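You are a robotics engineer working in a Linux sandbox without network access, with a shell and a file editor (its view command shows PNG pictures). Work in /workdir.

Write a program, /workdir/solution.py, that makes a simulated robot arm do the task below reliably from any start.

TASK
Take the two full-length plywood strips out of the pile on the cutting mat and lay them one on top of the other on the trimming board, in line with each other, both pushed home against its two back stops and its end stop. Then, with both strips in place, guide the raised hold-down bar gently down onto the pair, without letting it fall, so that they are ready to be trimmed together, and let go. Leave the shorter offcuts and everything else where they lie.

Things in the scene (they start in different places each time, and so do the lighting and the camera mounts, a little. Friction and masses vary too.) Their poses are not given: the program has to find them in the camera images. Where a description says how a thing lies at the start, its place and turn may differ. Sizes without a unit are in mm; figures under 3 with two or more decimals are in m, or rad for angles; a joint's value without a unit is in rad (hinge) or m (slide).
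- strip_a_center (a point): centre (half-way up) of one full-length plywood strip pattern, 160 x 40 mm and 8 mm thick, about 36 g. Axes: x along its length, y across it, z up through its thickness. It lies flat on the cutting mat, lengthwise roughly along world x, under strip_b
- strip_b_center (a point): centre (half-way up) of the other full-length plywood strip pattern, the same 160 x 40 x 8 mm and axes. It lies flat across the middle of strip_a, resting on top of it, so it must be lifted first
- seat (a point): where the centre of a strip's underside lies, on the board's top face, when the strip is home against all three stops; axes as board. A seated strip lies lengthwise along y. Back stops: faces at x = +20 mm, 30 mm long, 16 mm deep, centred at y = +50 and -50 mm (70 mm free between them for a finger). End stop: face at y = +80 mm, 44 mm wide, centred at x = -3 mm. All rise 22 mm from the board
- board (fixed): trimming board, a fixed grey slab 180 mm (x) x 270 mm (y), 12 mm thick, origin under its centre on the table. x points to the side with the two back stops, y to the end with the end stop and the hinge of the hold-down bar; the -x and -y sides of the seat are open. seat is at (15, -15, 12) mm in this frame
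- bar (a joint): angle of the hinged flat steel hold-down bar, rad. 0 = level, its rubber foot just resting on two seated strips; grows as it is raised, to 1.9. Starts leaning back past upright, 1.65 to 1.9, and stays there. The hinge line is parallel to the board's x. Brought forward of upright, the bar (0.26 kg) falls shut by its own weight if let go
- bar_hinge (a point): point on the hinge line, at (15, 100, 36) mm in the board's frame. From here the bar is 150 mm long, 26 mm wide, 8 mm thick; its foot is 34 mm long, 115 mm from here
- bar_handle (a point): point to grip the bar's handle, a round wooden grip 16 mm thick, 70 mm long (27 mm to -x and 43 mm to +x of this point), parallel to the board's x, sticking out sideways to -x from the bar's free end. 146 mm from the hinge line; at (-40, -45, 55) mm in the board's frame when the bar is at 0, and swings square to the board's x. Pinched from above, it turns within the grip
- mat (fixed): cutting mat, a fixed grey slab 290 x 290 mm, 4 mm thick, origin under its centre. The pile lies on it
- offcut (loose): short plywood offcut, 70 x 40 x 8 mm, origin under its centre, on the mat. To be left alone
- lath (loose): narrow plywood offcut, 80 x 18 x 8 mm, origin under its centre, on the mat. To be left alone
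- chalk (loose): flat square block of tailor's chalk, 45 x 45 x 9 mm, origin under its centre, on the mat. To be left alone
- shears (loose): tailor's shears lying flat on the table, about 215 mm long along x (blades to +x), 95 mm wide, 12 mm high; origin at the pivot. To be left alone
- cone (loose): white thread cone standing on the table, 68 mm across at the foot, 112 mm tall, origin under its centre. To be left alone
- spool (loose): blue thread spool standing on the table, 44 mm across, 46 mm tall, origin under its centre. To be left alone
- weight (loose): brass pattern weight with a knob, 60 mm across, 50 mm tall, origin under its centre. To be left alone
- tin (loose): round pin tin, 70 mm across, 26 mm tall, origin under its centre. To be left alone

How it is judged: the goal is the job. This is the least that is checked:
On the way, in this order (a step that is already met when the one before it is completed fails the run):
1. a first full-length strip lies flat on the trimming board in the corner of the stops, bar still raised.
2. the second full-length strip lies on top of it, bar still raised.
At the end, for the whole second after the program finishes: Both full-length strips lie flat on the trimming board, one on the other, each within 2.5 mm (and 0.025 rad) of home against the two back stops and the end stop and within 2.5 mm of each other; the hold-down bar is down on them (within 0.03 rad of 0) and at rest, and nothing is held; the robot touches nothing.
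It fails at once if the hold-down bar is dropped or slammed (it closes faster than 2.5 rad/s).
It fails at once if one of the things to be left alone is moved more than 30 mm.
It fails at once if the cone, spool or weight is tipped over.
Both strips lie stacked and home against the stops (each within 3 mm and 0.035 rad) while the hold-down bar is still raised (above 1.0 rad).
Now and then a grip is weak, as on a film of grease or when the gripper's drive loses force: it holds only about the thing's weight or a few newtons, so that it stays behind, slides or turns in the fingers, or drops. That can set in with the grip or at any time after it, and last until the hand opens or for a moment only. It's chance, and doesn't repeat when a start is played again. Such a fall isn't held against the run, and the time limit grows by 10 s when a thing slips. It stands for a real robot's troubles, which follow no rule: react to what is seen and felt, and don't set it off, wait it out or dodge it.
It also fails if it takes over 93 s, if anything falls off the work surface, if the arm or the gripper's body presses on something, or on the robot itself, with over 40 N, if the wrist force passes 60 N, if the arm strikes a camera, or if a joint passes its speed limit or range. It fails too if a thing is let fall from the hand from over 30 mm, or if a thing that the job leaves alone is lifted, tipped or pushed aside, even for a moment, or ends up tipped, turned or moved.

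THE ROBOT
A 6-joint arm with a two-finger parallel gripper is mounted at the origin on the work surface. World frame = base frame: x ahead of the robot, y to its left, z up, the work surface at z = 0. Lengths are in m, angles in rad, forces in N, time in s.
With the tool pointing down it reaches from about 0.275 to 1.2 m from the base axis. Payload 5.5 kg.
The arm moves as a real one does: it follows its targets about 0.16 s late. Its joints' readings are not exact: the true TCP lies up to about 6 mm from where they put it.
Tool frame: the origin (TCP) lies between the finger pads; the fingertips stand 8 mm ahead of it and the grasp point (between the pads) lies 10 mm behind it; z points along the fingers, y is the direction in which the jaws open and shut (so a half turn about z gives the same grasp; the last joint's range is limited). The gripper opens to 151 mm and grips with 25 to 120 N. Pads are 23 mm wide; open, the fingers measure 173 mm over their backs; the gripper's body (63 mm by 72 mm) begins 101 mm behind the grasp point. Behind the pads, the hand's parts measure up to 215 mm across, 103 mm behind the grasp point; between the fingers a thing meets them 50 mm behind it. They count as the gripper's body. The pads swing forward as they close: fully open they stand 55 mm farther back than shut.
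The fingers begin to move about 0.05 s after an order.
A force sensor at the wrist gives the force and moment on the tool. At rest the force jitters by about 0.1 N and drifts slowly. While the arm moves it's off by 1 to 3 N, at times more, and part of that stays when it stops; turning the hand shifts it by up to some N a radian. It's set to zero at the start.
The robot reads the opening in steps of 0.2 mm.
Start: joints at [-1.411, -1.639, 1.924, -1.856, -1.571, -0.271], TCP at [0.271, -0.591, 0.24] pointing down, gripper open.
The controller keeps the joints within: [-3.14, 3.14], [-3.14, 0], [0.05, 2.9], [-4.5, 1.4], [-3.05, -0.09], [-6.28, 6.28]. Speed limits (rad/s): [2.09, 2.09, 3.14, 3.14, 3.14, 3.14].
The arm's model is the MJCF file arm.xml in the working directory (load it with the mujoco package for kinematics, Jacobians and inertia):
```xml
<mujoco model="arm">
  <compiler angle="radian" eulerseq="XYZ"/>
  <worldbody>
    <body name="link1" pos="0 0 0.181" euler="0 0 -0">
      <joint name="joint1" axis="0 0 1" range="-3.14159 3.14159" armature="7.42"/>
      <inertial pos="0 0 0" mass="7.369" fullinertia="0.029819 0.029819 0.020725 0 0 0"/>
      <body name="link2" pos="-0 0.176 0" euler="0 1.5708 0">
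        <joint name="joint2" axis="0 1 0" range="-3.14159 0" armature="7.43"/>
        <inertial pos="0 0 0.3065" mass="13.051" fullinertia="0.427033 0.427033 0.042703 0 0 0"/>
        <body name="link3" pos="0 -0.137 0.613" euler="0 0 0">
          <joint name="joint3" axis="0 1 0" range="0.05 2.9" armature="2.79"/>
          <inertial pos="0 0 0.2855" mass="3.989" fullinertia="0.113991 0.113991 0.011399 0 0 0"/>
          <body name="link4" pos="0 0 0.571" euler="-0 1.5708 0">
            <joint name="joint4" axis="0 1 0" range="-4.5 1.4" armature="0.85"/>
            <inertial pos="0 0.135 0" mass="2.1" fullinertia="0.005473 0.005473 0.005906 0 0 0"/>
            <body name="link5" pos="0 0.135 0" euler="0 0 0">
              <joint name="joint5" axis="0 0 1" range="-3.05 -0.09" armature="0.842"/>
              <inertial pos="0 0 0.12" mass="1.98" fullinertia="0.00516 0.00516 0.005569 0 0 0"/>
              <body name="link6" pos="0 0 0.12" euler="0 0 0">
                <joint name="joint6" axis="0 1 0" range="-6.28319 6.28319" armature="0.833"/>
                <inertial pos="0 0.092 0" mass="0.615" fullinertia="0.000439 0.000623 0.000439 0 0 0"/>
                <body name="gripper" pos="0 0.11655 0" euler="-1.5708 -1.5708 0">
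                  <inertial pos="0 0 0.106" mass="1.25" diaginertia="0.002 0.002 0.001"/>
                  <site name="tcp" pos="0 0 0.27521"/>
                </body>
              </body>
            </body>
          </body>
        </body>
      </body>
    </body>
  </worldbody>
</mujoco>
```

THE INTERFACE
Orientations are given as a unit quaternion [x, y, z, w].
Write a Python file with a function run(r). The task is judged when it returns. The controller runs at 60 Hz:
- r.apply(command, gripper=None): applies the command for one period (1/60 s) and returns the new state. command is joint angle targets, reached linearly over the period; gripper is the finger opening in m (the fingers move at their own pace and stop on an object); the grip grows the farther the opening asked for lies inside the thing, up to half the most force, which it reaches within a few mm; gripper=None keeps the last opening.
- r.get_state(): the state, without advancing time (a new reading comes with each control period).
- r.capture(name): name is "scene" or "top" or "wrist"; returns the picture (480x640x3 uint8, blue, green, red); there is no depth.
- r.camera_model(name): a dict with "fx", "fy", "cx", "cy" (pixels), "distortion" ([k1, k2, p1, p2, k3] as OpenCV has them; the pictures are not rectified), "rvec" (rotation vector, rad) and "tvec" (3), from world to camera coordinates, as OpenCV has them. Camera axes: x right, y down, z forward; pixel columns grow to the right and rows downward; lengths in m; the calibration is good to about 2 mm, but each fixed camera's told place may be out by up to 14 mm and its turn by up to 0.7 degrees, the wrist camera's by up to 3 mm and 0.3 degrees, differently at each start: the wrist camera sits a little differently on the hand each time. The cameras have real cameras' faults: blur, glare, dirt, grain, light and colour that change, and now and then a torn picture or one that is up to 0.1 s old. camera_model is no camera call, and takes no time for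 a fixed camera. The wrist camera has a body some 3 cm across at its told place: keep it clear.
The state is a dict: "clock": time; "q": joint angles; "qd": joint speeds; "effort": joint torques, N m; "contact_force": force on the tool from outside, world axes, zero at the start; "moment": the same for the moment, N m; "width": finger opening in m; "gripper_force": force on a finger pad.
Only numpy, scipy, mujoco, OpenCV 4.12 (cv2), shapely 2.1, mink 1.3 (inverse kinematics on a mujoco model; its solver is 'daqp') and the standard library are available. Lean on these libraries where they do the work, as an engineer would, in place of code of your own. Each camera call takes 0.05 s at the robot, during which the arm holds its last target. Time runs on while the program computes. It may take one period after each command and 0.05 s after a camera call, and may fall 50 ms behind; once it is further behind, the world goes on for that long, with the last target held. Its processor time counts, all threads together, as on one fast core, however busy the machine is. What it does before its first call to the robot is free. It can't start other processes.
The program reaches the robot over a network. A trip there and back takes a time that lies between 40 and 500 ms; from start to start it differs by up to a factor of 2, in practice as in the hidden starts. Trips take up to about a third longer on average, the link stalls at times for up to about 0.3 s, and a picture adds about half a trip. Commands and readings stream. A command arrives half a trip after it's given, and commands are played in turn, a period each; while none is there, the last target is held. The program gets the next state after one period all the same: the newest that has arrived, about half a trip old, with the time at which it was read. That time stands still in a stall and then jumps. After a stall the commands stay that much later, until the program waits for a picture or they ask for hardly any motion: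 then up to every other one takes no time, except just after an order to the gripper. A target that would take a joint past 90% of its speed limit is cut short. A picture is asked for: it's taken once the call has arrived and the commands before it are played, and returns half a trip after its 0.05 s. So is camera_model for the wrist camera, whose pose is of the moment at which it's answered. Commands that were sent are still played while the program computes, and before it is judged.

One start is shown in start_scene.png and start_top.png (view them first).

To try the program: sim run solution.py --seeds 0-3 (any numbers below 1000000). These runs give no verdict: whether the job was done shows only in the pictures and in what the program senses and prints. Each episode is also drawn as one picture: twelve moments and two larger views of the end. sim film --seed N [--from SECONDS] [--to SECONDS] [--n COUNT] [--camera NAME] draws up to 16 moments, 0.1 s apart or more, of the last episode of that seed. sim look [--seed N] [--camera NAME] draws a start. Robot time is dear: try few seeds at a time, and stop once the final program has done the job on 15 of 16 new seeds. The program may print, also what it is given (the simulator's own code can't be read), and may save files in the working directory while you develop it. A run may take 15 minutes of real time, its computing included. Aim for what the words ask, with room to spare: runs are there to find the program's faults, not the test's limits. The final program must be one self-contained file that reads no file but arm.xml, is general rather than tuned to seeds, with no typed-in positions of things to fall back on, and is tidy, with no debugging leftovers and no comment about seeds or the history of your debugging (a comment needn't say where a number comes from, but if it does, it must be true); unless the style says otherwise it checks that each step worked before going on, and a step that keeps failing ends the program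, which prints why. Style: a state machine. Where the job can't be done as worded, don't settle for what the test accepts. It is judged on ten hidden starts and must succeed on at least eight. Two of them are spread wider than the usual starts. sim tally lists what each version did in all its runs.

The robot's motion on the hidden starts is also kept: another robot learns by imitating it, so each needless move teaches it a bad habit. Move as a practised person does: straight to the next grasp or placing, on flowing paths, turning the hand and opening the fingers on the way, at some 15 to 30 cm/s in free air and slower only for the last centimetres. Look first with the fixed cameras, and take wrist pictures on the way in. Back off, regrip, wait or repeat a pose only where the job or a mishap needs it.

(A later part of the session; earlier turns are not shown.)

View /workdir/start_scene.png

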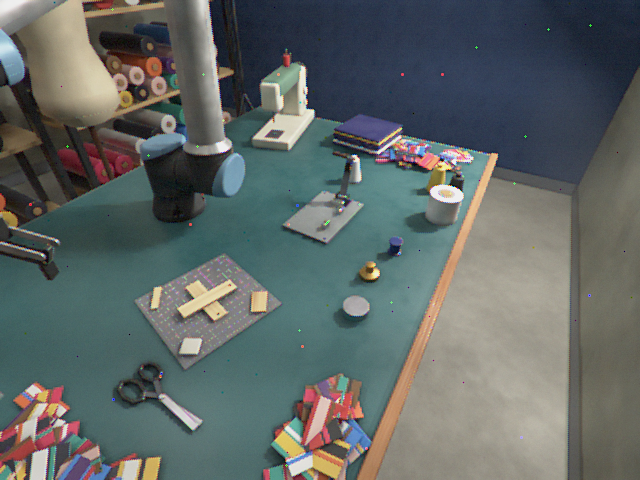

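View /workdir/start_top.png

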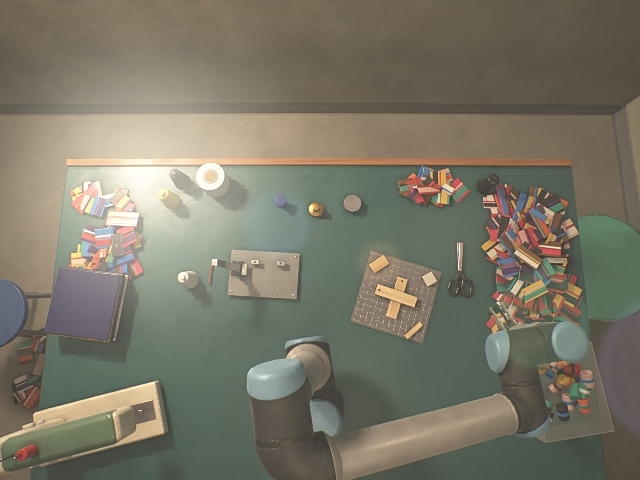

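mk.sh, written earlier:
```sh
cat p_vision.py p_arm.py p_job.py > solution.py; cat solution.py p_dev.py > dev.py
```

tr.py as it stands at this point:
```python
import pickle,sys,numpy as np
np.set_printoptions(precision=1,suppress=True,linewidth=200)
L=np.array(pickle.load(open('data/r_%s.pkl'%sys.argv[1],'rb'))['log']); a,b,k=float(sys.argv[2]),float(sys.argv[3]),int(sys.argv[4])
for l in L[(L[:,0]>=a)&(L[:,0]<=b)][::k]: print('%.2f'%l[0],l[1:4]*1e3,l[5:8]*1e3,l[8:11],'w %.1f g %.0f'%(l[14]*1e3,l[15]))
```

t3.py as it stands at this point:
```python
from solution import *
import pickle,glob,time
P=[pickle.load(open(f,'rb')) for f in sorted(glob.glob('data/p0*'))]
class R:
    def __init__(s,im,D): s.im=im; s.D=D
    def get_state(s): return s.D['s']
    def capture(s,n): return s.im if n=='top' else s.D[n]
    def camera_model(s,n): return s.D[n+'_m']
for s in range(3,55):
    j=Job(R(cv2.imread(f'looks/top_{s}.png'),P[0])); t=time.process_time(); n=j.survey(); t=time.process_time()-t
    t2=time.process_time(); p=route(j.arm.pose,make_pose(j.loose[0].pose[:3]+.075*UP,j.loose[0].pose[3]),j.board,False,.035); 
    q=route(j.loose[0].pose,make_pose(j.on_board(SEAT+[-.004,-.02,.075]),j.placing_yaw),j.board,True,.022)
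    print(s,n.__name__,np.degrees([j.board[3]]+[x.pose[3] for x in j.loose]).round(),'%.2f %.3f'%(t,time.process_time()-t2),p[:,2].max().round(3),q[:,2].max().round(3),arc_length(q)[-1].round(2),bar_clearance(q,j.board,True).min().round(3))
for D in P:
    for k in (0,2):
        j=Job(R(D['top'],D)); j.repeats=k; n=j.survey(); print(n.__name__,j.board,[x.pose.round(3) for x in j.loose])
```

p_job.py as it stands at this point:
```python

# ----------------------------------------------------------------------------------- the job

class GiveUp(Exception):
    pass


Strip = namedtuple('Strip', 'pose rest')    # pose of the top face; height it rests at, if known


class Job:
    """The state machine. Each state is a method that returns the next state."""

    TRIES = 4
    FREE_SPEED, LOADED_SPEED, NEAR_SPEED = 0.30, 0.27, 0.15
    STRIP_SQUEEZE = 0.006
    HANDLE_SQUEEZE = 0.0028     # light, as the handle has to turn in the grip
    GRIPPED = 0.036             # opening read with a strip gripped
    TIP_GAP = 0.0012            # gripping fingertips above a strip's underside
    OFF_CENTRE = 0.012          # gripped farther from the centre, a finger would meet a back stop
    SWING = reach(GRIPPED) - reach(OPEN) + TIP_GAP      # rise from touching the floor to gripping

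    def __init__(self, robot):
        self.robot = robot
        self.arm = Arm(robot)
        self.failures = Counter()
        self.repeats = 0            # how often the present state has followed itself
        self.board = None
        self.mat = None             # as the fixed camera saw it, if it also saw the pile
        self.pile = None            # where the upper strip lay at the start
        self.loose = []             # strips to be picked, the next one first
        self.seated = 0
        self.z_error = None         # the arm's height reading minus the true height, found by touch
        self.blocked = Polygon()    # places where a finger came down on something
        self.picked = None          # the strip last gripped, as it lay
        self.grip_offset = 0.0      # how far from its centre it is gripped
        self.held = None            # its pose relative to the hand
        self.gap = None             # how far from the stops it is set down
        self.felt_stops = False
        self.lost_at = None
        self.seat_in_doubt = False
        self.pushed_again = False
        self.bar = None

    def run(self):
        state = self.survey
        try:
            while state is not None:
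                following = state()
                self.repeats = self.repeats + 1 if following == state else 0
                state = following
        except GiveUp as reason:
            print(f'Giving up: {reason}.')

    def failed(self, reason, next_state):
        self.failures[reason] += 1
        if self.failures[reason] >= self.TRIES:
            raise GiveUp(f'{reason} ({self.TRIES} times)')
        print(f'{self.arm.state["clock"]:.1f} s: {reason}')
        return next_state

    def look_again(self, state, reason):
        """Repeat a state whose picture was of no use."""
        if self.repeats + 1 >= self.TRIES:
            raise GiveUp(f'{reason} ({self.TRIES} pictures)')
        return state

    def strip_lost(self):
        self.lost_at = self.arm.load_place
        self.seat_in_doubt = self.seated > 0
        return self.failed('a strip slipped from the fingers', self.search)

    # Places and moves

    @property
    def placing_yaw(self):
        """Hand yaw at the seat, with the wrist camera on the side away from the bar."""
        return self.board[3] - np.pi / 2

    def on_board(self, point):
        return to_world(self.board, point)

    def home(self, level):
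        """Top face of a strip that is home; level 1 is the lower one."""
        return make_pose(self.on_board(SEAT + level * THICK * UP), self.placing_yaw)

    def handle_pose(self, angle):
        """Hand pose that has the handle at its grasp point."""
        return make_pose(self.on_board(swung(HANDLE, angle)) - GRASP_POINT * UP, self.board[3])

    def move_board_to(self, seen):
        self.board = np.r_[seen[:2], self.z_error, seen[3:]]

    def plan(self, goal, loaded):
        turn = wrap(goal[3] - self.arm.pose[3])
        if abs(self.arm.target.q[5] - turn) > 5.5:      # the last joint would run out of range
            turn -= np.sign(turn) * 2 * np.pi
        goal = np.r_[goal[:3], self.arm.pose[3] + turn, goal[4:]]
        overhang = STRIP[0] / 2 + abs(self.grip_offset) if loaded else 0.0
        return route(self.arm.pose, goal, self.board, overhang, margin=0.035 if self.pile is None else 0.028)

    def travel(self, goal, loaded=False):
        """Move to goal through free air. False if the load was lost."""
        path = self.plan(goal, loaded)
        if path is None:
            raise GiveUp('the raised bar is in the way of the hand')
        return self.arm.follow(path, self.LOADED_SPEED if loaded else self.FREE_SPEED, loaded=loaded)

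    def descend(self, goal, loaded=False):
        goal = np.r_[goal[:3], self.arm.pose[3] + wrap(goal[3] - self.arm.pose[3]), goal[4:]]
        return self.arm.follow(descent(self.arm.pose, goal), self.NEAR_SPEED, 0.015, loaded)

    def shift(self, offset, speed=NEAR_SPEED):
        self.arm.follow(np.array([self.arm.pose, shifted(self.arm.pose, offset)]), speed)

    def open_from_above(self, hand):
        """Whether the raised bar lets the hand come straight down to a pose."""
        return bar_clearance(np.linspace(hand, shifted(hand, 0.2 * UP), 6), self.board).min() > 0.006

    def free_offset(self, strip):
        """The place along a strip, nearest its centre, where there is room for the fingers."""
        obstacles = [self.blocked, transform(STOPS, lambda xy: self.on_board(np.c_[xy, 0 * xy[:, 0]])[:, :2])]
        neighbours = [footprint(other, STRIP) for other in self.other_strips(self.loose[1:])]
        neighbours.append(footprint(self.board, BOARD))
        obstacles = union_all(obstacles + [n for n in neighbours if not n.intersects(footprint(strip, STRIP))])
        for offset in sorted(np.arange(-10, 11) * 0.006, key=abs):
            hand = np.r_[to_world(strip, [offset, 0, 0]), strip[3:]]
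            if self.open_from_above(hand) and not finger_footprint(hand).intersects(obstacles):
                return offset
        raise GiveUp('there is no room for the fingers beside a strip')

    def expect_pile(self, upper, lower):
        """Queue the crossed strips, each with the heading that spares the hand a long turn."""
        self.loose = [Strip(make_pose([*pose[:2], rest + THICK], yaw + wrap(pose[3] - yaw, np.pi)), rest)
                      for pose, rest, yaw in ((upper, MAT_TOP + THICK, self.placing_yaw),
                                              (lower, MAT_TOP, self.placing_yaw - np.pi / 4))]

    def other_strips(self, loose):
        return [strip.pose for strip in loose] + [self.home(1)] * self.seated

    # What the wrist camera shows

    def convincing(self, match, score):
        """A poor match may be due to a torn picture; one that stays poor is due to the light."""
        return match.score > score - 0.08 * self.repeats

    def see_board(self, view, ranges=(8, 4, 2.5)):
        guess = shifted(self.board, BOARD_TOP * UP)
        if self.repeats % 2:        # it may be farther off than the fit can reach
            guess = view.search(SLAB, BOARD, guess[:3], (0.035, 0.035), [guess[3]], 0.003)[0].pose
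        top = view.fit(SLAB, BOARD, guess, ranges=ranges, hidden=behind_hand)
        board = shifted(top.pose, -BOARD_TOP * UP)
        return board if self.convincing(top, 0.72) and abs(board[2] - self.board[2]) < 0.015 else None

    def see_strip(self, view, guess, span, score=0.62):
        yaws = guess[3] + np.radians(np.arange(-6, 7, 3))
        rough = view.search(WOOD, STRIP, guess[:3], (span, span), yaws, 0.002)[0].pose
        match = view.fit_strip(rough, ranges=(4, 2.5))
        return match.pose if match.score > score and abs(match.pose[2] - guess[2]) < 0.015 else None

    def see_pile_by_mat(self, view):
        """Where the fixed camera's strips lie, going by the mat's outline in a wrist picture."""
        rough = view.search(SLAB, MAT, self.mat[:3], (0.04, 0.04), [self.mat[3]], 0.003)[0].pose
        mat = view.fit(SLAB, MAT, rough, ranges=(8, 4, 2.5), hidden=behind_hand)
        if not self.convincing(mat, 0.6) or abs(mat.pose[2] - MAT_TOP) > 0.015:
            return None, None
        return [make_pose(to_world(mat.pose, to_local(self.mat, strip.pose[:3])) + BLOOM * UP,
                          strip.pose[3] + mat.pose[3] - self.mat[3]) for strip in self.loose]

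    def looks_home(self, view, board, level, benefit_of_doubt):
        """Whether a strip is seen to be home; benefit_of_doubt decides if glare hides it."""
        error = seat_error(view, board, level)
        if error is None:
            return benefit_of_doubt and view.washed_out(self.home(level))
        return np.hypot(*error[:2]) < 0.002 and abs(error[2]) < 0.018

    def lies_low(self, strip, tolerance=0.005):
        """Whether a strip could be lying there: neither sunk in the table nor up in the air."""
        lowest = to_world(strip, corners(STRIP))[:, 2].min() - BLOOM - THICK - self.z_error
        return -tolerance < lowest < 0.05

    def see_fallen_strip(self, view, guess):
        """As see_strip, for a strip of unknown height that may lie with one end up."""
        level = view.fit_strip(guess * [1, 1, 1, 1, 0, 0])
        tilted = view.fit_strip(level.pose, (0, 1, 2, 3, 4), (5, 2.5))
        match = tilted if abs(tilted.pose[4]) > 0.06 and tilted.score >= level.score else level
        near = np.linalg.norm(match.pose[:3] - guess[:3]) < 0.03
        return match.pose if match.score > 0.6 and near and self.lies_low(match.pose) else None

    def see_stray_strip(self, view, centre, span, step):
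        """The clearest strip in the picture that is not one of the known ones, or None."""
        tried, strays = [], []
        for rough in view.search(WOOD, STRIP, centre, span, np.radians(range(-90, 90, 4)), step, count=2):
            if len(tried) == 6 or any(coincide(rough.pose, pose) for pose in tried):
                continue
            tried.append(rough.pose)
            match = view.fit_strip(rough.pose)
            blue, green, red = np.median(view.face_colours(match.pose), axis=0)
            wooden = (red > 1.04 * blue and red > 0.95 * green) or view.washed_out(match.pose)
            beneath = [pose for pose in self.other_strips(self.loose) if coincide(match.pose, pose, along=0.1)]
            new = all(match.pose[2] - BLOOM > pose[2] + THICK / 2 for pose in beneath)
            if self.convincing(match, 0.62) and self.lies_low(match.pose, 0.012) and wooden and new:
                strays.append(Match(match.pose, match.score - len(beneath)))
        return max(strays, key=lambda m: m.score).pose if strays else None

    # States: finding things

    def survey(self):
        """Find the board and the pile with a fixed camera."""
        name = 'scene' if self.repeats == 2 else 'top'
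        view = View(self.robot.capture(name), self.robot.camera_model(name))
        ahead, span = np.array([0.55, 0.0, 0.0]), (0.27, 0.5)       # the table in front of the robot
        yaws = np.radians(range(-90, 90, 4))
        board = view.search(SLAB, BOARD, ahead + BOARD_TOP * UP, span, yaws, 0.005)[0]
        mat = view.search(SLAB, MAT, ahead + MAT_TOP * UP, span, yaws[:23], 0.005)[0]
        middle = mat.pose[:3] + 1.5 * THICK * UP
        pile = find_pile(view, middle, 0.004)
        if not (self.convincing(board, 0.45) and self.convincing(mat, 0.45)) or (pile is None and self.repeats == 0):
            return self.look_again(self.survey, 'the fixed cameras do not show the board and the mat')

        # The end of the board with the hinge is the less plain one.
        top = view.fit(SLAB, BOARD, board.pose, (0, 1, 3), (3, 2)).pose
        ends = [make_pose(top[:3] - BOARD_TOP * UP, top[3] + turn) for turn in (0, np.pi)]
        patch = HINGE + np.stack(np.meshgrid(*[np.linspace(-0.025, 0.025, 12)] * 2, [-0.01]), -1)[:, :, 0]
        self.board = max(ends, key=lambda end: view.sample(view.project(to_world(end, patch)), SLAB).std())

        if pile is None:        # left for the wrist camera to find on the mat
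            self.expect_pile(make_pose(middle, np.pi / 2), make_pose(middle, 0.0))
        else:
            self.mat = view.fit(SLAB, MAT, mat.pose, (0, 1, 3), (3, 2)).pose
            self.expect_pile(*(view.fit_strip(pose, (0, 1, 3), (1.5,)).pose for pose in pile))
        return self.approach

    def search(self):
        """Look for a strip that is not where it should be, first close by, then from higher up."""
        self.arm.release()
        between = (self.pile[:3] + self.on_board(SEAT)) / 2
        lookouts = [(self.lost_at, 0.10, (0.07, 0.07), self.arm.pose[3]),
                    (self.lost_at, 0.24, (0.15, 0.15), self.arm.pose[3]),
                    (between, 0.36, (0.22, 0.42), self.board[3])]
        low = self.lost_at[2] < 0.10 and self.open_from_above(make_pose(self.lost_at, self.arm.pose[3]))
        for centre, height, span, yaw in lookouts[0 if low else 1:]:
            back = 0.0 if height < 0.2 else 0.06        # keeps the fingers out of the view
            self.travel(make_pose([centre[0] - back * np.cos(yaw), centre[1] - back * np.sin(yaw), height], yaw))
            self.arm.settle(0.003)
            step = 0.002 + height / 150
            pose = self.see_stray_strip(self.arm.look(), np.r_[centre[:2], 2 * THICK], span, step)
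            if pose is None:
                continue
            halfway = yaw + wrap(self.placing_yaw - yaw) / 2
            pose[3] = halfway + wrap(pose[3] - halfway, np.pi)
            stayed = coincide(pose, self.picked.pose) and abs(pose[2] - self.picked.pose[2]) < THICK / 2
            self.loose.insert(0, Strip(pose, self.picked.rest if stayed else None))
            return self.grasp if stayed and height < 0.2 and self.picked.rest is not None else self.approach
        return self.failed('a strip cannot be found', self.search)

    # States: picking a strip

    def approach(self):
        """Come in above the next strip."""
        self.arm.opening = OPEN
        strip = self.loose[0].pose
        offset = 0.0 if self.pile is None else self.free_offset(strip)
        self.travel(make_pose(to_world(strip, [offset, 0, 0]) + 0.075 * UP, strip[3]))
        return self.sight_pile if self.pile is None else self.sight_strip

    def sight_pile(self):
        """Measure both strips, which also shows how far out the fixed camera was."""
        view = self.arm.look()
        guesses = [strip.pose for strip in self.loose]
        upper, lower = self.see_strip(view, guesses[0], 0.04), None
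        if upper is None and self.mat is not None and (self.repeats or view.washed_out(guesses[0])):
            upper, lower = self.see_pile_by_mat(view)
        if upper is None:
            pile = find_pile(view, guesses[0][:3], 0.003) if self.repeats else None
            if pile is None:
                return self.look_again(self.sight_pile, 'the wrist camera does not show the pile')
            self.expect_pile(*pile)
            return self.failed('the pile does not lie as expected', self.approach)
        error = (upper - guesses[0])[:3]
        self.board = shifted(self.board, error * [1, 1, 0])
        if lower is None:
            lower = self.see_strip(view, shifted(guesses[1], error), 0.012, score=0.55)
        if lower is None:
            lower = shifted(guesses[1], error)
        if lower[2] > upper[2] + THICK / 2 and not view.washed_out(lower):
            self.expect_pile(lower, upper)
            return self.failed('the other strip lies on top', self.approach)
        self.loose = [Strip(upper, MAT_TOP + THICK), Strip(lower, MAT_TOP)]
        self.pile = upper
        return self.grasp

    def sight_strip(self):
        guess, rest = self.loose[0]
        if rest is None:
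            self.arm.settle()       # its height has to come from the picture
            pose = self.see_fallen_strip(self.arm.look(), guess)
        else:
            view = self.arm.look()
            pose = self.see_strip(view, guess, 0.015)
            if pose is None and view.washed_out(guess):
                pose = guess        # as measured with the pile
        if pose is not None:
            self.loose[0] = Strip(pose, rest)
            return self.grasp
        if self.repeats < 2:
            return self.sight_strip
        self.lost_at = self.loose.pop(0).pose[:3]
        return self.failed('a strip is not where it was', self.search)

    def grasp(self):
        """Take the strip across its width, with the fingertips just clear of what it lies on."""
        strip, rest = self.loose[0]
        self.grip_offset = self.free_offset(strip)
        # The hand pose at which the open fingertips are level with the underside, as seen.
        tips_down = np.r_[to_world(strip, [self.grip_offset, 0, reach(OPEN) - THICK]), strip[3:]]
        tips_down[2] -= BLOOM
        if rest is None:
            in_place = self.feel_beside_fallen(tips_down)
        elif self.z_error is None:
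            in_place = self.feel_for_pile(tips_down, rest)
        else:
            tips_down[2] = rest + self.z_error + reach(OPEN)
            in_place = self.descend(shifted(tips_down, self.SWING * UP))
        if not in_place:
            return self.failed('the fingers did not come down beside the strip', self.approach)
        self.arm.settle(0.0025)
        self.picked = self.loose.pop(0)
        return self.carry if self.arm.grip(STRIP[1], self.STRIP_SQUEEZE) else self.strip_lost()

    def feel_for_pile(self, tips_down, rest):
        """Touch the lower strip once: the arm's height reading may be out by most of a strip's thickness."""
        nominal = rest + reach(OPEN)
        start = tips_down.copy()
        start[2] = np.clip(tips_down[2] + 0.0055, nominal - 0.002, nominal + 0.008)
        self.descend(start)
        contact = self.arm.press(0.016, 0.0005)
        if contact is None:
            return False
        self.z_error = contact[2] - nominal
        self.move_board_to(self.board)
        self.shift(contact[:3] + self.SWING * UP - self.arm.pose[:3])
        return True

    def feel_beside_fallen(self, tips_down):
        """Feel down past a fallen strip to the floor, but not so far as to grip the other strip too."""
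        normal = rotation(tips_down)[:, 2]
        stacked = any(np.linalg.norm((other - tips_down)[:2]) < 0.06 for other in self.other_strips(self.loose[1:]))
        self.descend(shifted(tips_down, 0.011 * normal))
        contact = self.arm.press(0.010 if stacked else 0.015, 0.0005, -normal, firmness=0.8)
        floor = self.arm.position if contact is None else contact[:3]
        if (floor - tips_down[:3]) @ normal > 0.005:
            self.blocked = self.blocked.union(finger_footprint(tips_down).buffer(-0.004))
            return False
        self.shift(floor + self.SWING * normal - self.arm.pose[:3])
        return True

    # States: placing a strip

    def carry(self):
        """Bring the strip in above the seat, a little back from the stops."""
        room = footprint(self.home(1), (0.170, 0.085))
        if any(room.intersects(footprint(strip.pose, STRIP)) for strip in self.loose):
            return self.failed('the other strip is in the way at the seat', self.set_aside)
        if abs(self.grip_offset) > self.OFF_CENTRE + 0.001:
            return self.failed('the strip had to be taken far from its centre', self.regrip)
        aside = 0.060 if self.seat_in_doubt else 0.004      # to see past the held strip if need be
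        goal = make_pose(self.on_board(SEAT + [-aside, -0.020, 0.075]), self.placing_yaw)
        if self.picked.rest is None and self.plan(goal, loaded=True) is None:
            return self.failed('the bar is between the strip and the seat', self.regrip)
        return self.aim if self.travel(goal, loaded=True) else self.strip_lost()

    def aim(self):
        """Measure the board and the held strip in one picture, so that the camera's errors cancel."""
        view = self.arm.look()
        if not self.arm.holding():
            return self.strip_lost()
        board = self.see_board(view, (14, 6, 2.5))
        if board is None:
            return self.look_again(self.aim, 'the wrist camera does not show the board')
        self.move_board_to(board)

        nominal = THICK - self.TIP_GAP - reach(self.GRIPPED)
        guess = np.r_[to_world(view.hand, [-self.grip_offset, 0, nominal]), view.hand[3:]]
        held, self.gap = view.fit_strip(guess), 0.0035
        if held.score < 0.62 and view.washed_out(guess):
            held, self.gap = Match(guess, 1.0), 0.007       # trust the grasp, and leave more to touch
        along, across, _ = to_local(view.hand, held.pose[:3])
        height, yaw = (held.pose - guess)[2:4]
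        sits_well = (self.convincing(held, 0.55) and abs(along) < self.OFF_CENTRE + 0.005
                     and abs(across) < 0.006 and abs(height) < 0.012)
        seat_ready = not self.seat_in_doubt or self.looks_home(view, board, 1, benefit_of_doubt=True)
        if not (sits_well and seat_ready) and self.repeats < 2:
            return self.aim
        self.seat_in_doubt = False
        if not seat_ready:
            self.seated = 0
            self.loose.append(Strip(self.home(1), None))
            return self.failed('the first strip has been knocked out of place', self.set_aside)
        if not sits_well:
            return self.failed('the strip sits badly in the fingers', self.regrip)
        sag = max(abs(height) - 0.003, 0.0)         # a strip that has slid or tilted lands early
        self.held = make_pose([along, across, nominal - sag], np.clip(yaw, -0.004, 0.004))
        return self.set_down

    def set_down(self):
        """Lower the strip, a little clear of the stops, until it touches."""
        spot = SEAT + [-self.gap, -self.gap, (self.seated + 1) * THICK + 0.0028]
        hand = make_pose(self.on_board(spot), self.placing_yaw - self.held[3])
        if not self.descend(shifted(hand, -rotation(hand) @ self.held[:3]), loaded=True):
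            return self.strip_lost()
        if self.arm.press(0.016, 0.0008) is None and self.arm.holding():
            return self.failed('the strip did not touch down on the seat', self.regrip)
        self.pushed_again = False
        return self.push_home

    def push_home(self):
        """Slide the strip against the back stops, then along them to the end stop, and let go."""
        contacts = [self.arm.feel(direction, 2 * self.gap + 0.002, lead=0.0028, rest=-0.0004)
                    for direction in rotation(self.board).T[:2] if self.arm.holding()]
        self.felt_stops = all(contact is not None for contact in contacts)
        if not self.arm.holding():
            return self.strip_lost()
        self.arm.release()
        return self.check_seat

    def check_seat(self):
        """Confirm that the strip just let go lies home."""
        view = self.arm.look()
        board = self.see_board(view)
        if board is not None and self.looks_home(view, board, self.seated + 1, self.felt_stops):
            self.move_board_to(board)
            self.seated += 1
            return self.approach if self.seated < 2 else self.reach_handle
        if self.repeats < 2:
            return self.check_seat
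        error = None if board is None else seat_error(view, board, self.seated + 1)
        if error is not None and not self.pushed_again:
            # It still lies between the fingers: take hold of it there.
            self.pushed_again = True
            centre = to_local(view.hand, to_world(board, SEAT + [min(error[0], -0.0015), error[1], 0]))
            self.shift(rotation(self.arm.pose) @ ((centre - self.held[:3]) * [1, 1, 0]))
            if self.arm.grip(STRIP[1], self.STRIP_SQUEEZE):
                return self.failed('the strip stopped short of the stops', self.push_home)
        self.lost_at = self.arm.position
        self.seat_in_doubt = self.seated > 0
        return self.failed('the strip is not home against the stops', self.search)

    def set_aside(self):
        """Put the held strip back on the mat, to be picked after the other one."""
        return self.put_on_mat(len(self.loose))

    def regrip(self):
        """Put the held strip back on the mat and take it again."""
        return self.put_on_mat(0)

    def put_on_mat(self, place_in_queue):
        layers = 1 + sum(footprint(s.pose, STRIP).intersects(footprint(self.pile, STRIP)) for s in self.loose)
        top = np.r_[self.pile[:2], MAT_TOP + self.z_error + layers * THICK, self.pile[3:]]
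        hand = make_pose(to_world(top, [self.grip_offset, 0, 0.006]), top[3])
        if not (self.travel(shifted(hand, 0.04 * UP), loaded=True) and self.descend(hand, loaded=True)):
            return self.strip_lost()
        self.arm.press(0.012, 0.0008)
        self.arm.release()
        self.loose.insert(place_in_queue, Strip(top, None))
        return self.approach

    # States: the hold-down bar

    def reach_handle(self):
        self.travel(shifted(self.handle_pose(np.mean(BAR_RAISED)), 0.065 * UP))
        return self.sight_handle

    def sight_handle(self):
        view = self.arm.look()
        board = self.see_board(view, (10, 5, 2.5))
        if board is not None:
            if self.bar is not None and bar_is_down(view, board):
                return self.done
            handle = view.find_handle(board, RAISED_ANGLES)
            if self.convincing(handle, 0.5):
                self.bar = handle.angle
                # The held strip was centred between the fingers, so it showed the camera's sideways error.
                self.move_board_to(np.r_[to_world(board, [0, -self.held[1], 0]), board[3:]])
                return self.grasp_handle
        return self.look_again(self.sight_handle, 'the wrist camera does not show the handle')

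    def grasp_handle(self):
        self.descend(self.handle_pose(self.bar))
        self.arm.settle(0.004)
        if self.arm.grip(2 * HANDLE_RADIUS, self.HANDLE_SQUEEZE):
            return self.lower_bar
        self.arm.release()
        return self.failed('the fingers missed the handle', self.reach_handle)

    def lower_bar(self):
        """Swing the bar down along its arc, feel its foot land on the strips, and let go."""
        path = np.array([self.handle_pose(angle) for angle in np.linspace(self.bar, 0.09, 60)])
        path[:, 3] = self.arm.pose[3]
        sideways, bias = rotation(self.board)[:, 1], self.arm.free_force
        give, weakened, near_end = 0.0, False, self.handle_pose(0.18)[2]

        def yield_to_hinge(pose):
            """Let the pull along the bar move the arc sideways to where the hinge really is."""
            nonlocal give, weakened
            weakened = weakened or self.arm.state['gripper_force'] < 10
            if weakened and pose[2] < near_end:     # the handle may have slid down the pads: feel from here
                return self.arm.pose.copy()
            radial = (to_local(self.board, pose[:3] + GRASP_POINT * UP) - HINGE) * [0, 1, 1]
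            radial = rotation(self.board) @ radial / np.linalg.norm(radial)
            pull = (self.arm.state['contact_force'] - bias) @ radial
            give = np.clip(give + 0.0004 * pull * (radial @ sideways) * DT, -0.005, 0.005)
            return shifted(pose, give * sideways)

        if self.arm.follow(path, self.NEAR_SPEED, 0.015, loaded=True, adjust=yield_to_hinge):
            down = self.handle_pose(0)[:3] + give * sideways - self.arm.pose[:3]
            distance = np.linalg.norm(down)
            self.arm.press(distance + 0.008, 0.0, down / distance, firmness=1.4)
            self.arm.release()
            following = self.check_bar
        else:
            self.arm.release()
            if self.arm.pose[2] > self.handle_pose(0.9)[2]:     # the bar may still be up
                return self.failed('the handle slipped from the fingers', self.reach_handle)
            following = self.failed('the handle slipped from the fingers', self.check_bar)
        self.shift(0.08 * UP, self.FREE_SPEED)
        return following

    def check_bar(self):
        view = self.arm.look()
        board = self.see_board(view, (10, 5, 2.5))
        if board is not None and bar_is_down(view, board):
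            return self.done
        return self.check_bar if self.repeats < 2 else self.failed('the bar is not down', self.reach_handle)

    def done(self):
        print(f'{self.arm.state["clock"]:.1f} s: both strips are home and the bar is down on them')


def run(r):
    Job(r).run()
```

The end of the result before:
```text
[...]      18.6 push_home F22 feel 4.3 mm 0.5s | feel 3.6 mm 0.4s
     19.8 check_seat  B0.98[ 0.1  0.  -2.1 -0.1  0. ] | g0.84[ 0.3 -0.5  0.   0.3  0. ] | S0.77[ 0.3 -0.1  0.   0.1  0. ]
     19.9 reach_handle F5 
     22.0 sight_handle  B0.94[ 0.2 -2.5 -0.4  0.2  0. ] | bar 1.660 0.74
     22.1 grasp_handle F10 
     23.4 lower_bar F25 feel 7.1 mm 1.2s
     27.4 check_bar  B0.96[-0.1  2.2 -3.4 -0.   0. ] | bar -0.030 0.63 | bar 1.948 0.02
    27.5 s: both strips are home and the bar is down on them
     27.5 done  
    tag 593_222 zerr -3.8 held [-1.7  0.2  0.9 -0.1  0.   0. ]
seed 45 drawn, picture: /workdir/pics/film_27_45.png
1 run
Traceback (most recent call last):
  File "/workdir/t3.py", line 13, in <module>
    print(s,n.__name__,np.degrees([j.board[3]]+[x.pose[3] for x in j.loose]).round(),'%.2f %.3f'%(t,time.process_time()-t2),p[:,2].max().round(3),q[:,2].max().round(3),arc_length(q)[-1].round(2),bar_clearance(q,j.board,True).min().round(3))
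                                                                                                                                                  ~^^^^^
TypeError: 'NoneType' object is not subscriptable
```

```bash
cd /workdir; sed -i 's/j.board,False,.035/j.board,0,.035/; s/j.board,True,.022/j.board,.08,.028/; s/bar_clearance(q,j.board,True)/bar_clearance(q,j.board,.08)/' t3.py; python t3.py | cut -c1-36 | paste - - - - - ; python -c "
import cv2,pickle
T=[cv2.resize(cv2.imread('pics/'+f)[735:935,115:395],None,fx=1.7,fy=1.7,interpolation=cv2.INTER_CUBIC) for f in ('film_26_23.png','film_28_63.png','film_29_71.png','film_27_45.png')]
R=[]
for t in ('427_162','457_150'):
  V=pickle.load(open('data/r_%s.pkl'%t,'rb'))['views']; R.append(cv2.hconcat([cv2.resize(V[i]['im'],(476,357)) for i in (0,1,5,6)]))
cv2.imwrite('z.png',cv2.vconcat([cv2.hconcat(T)]+R))"
```

View /workdir/z.png

```text
3 approach [  -1. -105. -190.] 0.22 	4 approach [  -9.  -84. -192.] 0.23 	5 approach [  -4.  -95. -184.] 0.22 	6 approach [  -4. -114. -205.] 0.22 	7 approach [  -7.  -90. -205.] 0.22 
8 approach [   2. -110. -202.] 0.20 	9 approach [   5.  -73. -174.] 0.21 	10 approach [  -9.  -73. -149.] 0.21	11 approach [  -9. -117. -207.] 0.21	12 approach [  -7.  -82. -183.] 0.20
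13 approach [  -5. -111. -216.] 0.20	14 approach [   4.  -94. -170.] 0.20	15 approach [ -10.  -85. -170.] 0.19	16 approach [  -3.  -67. -174.] 0.18	17 approach [  -4.  -86. -193.] 0.20
18 approach [ -10.  -97. -182.] 0.19	19 approach [  -9.  -92. -183.] 0.19	20 approach [  -1.  -64. -171.] 0.18	21 approach [  -7. -110. -173.] 0.19	22 approach [   2.  -75. -163.] 0.20
23 approach [  -9. -104. -210.] 0.21	24 approach [  -3. -102. -161.] 0.22	25 approach [  -2.  -79. -177.] 0.22	26 approach [   1.  -81. -157.] 0.22	27 approach [  -5. -105. -191.] 0.23
28 approach [ -10.  -65. -133.] 0.22	29 approach [  -4.  -44. -129.] 0.24	30 approach [   2. -109. -189.] 0.23	31 approach [  -3.  -91. -167.] 0.21	32 approach [  -3.  -80. -164.] 0.23
33 approach [  -7.  -99. -212.] 0.21	34 approach [   0.  -87. -182.] 0.21	35 approach [   7.  -93. -150.] 0.21	36 approach [  -4.  -94. -168.] 0.20	37 approach [   3. -113. -205.] 0.19
38 approach [   0.  -92. -171.] 0.21	39 approach [  -4.  -84. -186.] 0.21	40 approach [  -8. -130. -205.] 0.20	41 approach [   4.  -93. -203.] 0.21	42 approach [   1.  -67. -154.] 0.24
43 approach [   4. -102. -194.] 0.21	44 approach [   9.  -84. -169.] 0.19	45 approach [   4.  -87. -180.] 0.20	46 approach [   1. -122. -187.] 0.20	47 approach [  -6.  -85. -167.] 0.19
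48 approach [   1.  -53. -150.] 0.19	49 approach [   2. -108. -186.] 0.19	50 approach [   7.  -84. -183.] 0.19	51 approach [  -7. -107. -199.] 0.20	52 approach [  -9.  -96. -199.] 0.19
53 approach [   7.  -60. -160.] 0.19	54 approach [   1.  -84. -197.] 0.21	approach [ 0.57381125 -0.17452045  0	approach [ 0.59426594 -0.20416239  0	approach [ 0.53119401  0.25326282  0
approach [ 0.50770524  0.26040166  0	approach [ 0.50039486 -0.2315123   0	approach [ 0.50333393 -0.22188118  0	approach [ 0.50947298  0.25739119  0	approach [ 0.48545596  0.27621709  0
```

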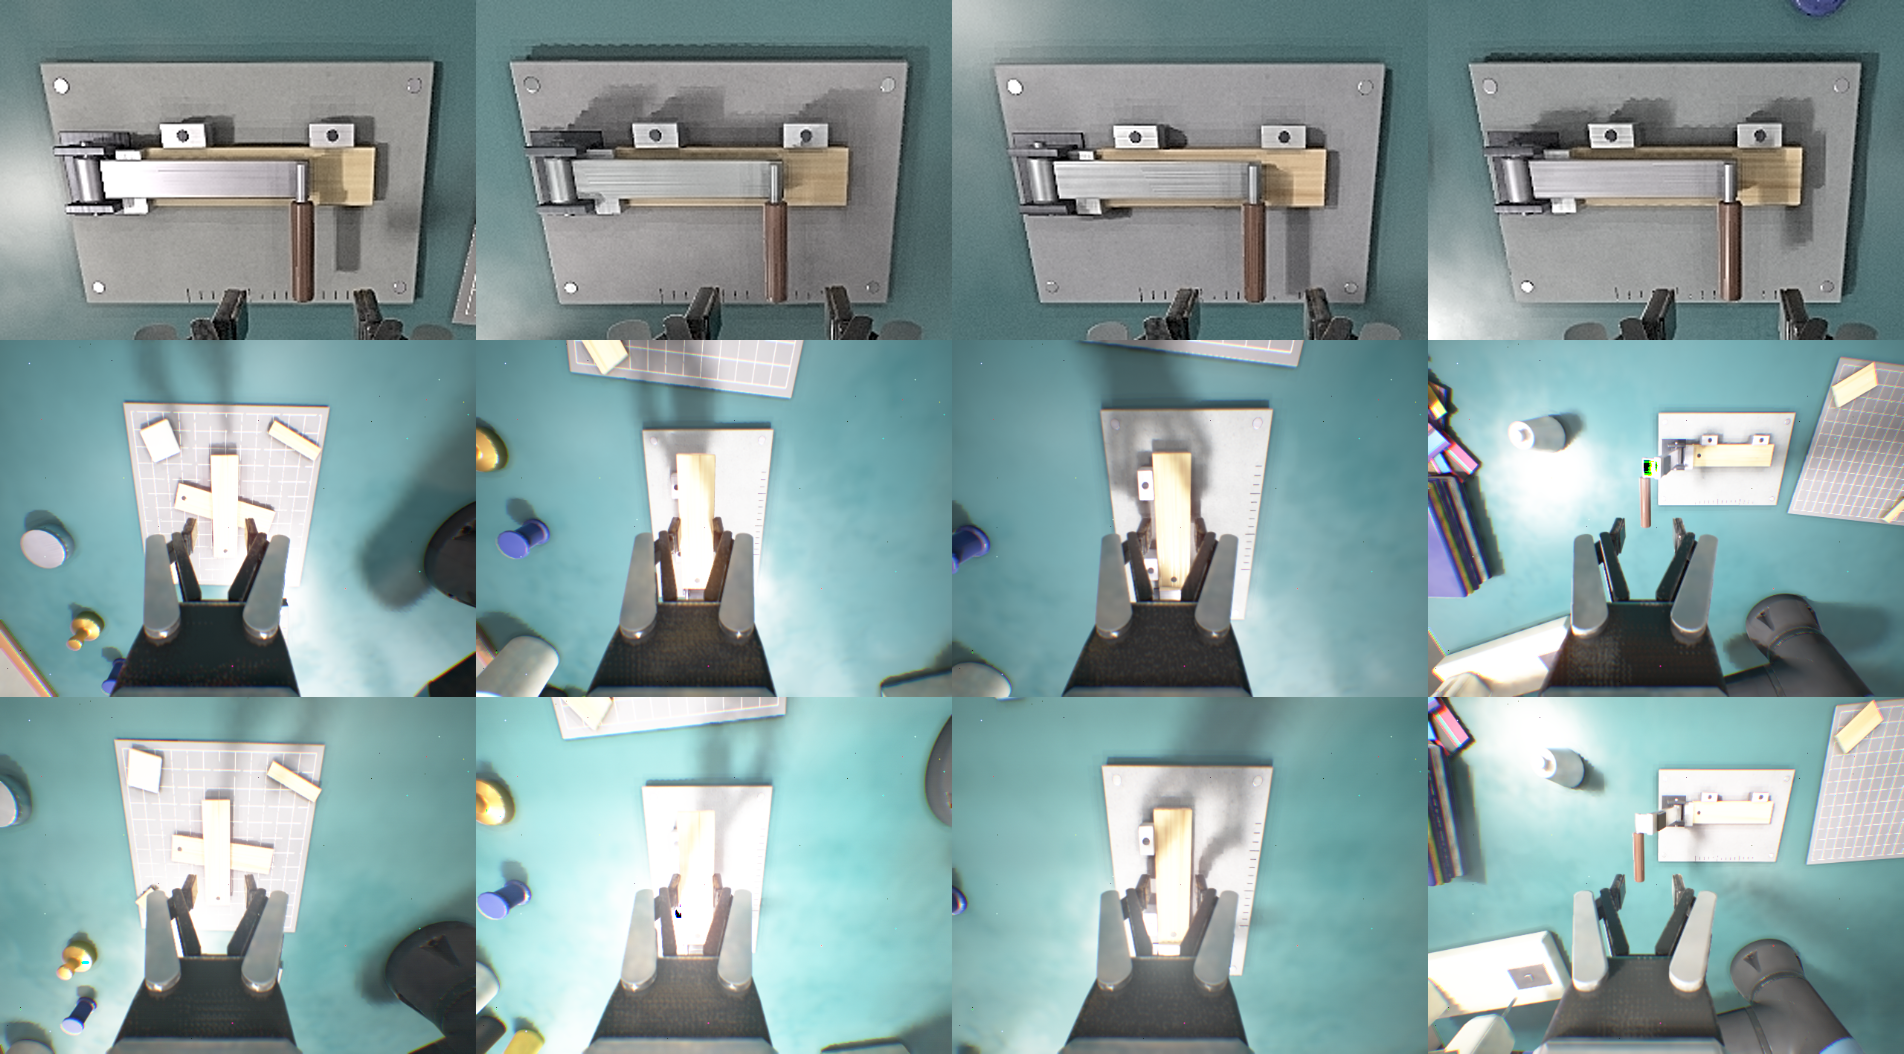

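```bash
cd /workdir; sed -i 's/view.fit_strip(guess), 0.0035/view.fit_strip(guess), 0.0045/' p_job.py; . ./mk.sh
mkf a "(lambda j,s,p: s=='lower_bar' and p[2]<.135,14)"
cat >> dev_a.py <<'E'
_f2=Arm.feel; _n=[0]
def f2(s,d,dist,lead,rest):
    if abs(d[1])>.9:
        _n[0]+=1
        if _n[0]==2: return None
    return _f2(s,d,dist,lead,rest)
Arm.feel=f2
E
mkf b ""
cat >> dev_b.py <<'E'
_aim=Job.aim; _n=[0]
def aim(j):
    _n[0]+=1; nx=_aim(j)
    return j.failed('forced',j.regrip) if _n[0]==1 else nx
Job.aim=aim
_ss=Job.see_strip
Job.see_strip=lambda j,*a,**k: None if j.pile is None else _ss(j,*a,**k)
E
mkf c "(lambda j,s,p: s=='carry' and j.seated==1 and p[2]>.03,14)"
cat >> dev_c.py <<'E'
_lh=Job.looks_home; _n=[0]
def lh(j,*a,**k):
    if _L['state']=='aim' and _n[0]<3: _n[0]+=1; return False
    return _lh(j,*a,**k)
Job.looks_home=lh
E
mkf d ""
cat >> dev_d.py <<'E'
_h=Arm.holding; _n=[0]
def h(s):
    if _L['state']=='lower_bar' and _n[0]<3: _n[0]+=1; return _n[0]<3
    return _h(s)
Arm.holding=h
_fp=find_pile
def find_pile(view,c,step): return None if view.hand is None else _fp(view,c,step)
E
(sim run dev_a.py --seeds 57 > a.log &  sim run dev_b.py --seeds 87 > b.log & sim run dev_c.py --seeds 67 > c.log & sim run dev_d.py --seeds 58 > d.log ; wait); cat a.log b.log c.log d.log | cut -c1-200
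```

```text
seed 57: ran (17.77 s, 0.17 s of it while the program computed)
  peaks (forces smoothed over 0.04 s; joint_speed as a share of its limit): {'wrist_N': 20.26, 'joint_speed': 0.33}
  printed:
      0.0 survey  
      0.0 approach F4 
      2.8 sight_pile  g0.95[ 0.6 -0.1  1.4 -0.3  0. ] | S1.00[ 0.7  1.  -1.5 -0.2  0. ] | g0.76[ 0.2 -1.9  2.4 -0.1  0. ] | S0.76[ 0.2 -0.6 -0.5  0.   0. ]
      2.9 grasp F18 feel 5.4 mm 1.4s
      5.7 carry F19 
      7.7 aim  B1.00[-1.  -1.   0.8 -0.   0. ] | g0.62[ 0.6 -0.1  1.5 -0.1  0. ] | S0.60[ 1.   0.6 -0.4 -0.2  0. ]
      7.9 set_down F11 feel 2.3 mm 0.7s
      9.4 push_home F18 feel 0.5 mm 0.1s | feel 4.6 mm 0.5s
     10.1 check_seat  B0.96[-0.4 -0.2  0.2  0.   0. ] | g0.84[-3.1 -0.3  0.  -0.1  0. ] | S0.84[-3.2  0.2  0.  -0.   0. ]
     10.2 check_seat  B0.92[-0.4 -0.3  0.2  0.   0. ] | g0.86[-3.1 -0.2  0.  -0.1  0. ] | S0.85[-3.2  0.4  0.  -0.1  0. ]
    10.8 s: the strip stopped short of the stops
     10.3 check_seat F13 B0.89[-0.4 -0.4  0.3  0.   0. ] | g0.78[-3.1 -0.4  0.  -0.2  0. ] | S0.86[-3.2  0.1  0.  -0.1  0. ] | g0.78[-3.1 -0.4  0.  -0.2  0. ] | S0.86[-3.2  0.1  0.  -0.1  0. ]
     10.8 push_home F15 feel 0.7 mm 0.1s
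     11.0 check_seat  B0.97[-0.3  0.2  0.4 -0.1  0. ] | g0.82[-2.1 -0.7  0.  -0.1  0. ] | S0.84[-2.2 -0.3  0.   0.   0. ]
     11.1 check_seat  B0.00[-0.3  0.   0.4 -0.1  0. ]
    11.3 s: the strip is not home against the stops
     11.2 check_seat  B0.96[-0.3  0.2  0.3 -0.1  0. ] | g0.85[-2.1 -0.6  0.   0.   0. ] | S0.85[-2.2 -0.2  0.   0.1  0. ] | g0.85[-2.1 -0.6  0.   0.   0. ] | S0.85[-2.2 -0.2  0.   0.1  0. ]
     11.3 search F3 g0.70[ -0.4 -12.9   7.1   1.    0. ] | S0.80[0.2 1.1 0.5 1.2 0. ] | g0.66[  7.6   6.3 -19.9   0.8   0. ] | S0.60[ 3.5  2.6 -9.3  0.9  0. ] | g0.00[-0.3 -8.6 12.2  3.2  0. ] | S0.42
     12.5 approach F1 
     12.9 sight_strip F1 g0.66[ -0.7 -13.    4.2  -0.2   0. ] | S0.70[-0.2  0.2 -1.1 -0.   0. ] | g0.72[ -0.5 -16.5  11.6  -0.6  12. ] | S0.73[-0.2 -3.2  1.   0.   2.6]
     13.2 grasp F24 feel 8.0 mm 1.9s
    16.4 s: the strip had to be taken far from its centre
     16.4 carry  
     16.4 regrip  
    GIVE UP the raised bar is in the way of the hand
    tag 430_106 zerr -3.5 held [ 0.1  0.6  0.9 -0.1  0.   0. ]
seed 57 drawn, picture: /workdir/pics/film_33_57.png
1 run
seed 87: ran (55.02 s, 0.12 s of it while the program computed)
  peaks (forces smoothed over 0.04 s; joint_speed as a share of its limit): {'wrist_N': 16.54, 'joint_speed': 0.42}
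  printed:
      0.0 survey  
      0.0 approach F2 
      3.9 sight_pile  
      4.0 sight_pile  M1.00[ 0.8 -4.  -5.6 -0.3  0. ]
      4.2 grasp F19 feel 3.4 mm 1.1s
      6.7 carry F20 
    10.1 s: forced
      9.8 aim  B0.92[-0.4  4.8 -3.9 -0.5  0. ] | g0.69[ 1.3 -0.3 -2.2 -0.4  0. ] | S0.68[ 1.4  0.5 -3.6 -0.2  0. ]
     10.1 regrip F17 feel 6.1 mm 1.6s
     15.5 approach F2 
     16.4 sight_strip F1 g0.85[ 1.7 -0.4 -1.4 -0.1  0. ] | S0.98[ 1.5  0.7 -3.7 -0.1  0. ] | g0.88[ 0.1 -1.3  4.6  0.  -1.5] | S1.00[ 0.1  0.2 -2.3  0.   1.5]
    19.4 s: the fingers did not come down beside the strip
     16.8 grasp F8 feel 5.2 mm 1.8s
     19.4 approach F11 
     20.5 sight_strip F1 g0.83[ 0.3 -0.9  3.5 -0.2  0. ] | S1.00[ 0.1 -0.4  0.5 -0.   0. ] | g0.83[ 0.1 -0.4  3.7 -0.2 -0.7] | S1.00[ 0.1 -0.2 -1.6  0.   1.5]
    23.6 s: the fingers did not come down beside the strip
     20.9 grasp F8 feel 5.8 mm 1.9s
     23.6 approach F12 
     24.8 sight_strip F1 g0.66[ 0.5 -1.   2.1  0.   0. ] | S1.00[ 0.4  0.2  0.1 -0.2  0. ] | g0.80[ 0.3 -4.9 13.5  0.4 -5.5] | S1.00[ 0.   0.5 -1.7  0.   0.9]
     25.2 grasp F10 feel 6.4 mm 2.2s
    28.7 s: the strip had to be taken far from its centre
     28.7 carry  
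     28.7 regrip F14 feel 6.6 mm 1.8s
     32.1 approach F3 
     33.0 sight_strip F1 g0.70[ 1.  -1.3  1.   0.9  0. ] | S1.00[ 1.   0.2 -2.8  0.7  0. ] | g0.81[ 0.1 -3.5  9.2  0.1 -4.1] | S1.00[ 0.   0.1 -0.3  0.   0.2]
     33.4 grasp F11 feel 6.7 mm 2.3s
    37.0 s: the strip had to be taken far from its centre
     37.0 carry  
     37.0 regrip F14 feel 6.6 mm 1.8s
     40.5 approach F3 
     41.4 sight_strip F1 g0.74[ 1.  -1.2  0.2  0.9  0. ] | S1.00[ 0.9  0.3 -3.   0.8  0. ] | g0.88[ 0.1 -3.2  9.1  0.2 -2.9] | S1.00[ 0.   0.2 -0.7  0.   0.3]
     41.7 grasp F12 feel 6.5 mm 2.2s
    45.3 s: the strip had to be taken far from its centre
     45.3 carry  
     45.3 regrip F13 feel 6.6 mm 1.8s
     48.7 approach F3 
     49.6 sight_strip F1 g0.70[ 1.  -0.9 -1.4  0.6  0. ] | S0.97[ 0.9  0.1 -2.9  0.7  0. ] | g0.80[-0.1 -3.6 10.6 -0.1 -4.2] | S0.97[ 0.   0.1 -0.4  0.   0.2]
     50.0 grasp F11 feel 6.6 mm 2.2s
     53.6 carry  
    GIVE UP the strip had to be taken far from its centre (4 times)
    tag 401_248 zerr -3.5 held [ 0.3  1.3  0.9 -0.2  0.   0. ]
seed 87 drawn, picture: /workdir/pics/film_32_87.png
1 run
seed 67: ran (34.52 s, 0.17 s of it while the program computed)
  peaks (forces smoothed over 0.04 s; joint_speed as a share of its limit): {'wrist_N': 19.08, 'joint_speed': 0.44}
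  printed:
      0.0 survey  
      0.0 approach F3 
      3.7 sight_pile  g0.74[-0.4  1.2 -1.3 -0.7  0. ] | S1.00[-0.9  2.1 -4.4 -0.4  0. ] | g0.86[ 0.8 -0.2  2.4 -0.7  0. ] | S0.86[ 0.3  0.9 -0.7 -0.6  0. ]
      3.9 grasp F17 feel 2.7 mm 1.0s
      6.4 carry F19 
      9.2 aim  B1.00[ 1.9  5.  -4.4 -0.6  0. ] | g0.89[-1.6 -0.3 -0.4 -0.2  0. ] | S0.81[-1.5  0.5 -2.5 -0.2  0. ]
      9.6 set_down F10 feel 2.4 mm 0.8s
     11.1 push_home F20 feel 3.9 mm 0.5s | feel 4.7 mm 0.6s
     12.4 check_seat  B0.92[-1.5  0.5 -2.8  0.4  0. ] | g0.67[ 0.5 -0.7  0.  -0.3  0. ] | S0.83[ 0.2 -0.1  0.   0.   0. ]
     12.6 approach F3 
     15.2 sight_strip  g1.00[0.3 1.  0.8 0.2 0. ] | S1.00[ 0.9  1.7 -2.3  0.3  0. ]
     15.3 grasp F18 
       INJECT 0 16.8 [-194.8  375.3   30.5]
    17.4 s: a strip slipped from the fingers
     16.6 carry F21 
     17.4 search F4 g1.00[ 0.6 -0.3 -5.1  0.2  0. ] | S1.00[ 1.3  0.8 -8.9  0.2  0. ] | g0.83[3.  0.4 2.6 0.1 0. ] | S0.83[ 5.6  2.9 -6.   0.2  0. ] | g0.36[-2.8 -0.3  6.8  1.4  0. ] | S0.00[-4.3 -1.2
     18.6 grasp F17 
     20.1 carry F23 
     22.8 aim  B1.00[ 0.7 -0.5 -3.2 -0.3  0. ] | g0.88[-1.4  1.1 -1.4 -0.2  0. ] | S0.83[-1.5  1.9 -3.1 -0.1  0. ]
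     23.0 aim  B1.00[ 0.   0.3 -3.4 -0.   0. ] | g0.88[-1.4  1.1 -1.3 -0.2  0. ] | S0.83[-1.5  1.9 -3.1 -0.1  0. ]
    23.3 s: the first strip has been knocked out of place
     23.1 aim  B1.00[ 0.   0.2 -3.4 -0.   0. ] | g0.88[-1.4  1.1 -1.4 -0.2  0. ] | S0.83[-1.5  1.9 -3.1 -0.1  0. ]
     23.3 set_aside F16 feel 5.8 mm 1.7s
     28.1 approach F4 
     30.6 sight_strip F2 g0.82[-0.9 -1.7 12.9  0.5  0. ] | S0.90[-0.6  0.2 -6.6  0.1  0. ] | g0.91[-0.1 -2.8 10.7 -0.1 -8.3] | S0.92[-0.  -1.1  1.8 -0.  -6. ]
    33.1 s: the fingers did not come down beside the strip
     31.2 grasp F6 feel 3.5 mm 1.1s
     33.1 approach  
    GIVE UP there is no room for the fingers beside a strip
    tag 399_191 zerr -3.5 held [ 0.4 -1.5  0.9 -0.2  0.   0. ]
seed 67 drawn, picture: /workdir/pics/film_31_67.png
1 run
seed 58: ran (6.09 s, 0.21 s of it while the program computed)
  peaks (forces smoothed over 0.04 s; joint_speed as a share of its limit): {'wrist_N': 1.68, 'joint_speed': 0.42}
  printed:
      0.0 survey  
      0.0 survey  
      0.0 approach F4 
      4.3 sight_pile  g0.00[-2.  -3.  -1.2 -5.6  0. ] | S0.00[ 0.3 -0.1 -5.3 -2.7  0. ]
      4.4 sight_pile  g0.00[-3.2 -1.5  6.5 -4.1  0. ] | S0.30[-2.2 -0.2  2.7  0.3  0. ]
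      4.5 sight_pile  g0.00[-2.3 -4.4  0.2 -2.1  0. ] | S0.00[-1.2 -1.4 -3.8 -3.2  0. ]
      4.7 sight_pile  g0.30[-3.  -3.1  7.7 -2.3  0. ] | S0.27[-3.6 -2.7  5.2 -1.7  0. ]
    GIVE UP the wrist camera does not show the pile (4 pictures)
    tag 6886 zerr None held None
seed 58 drawn, picture: /workdir/pics/film_30_58.png
1 run
```

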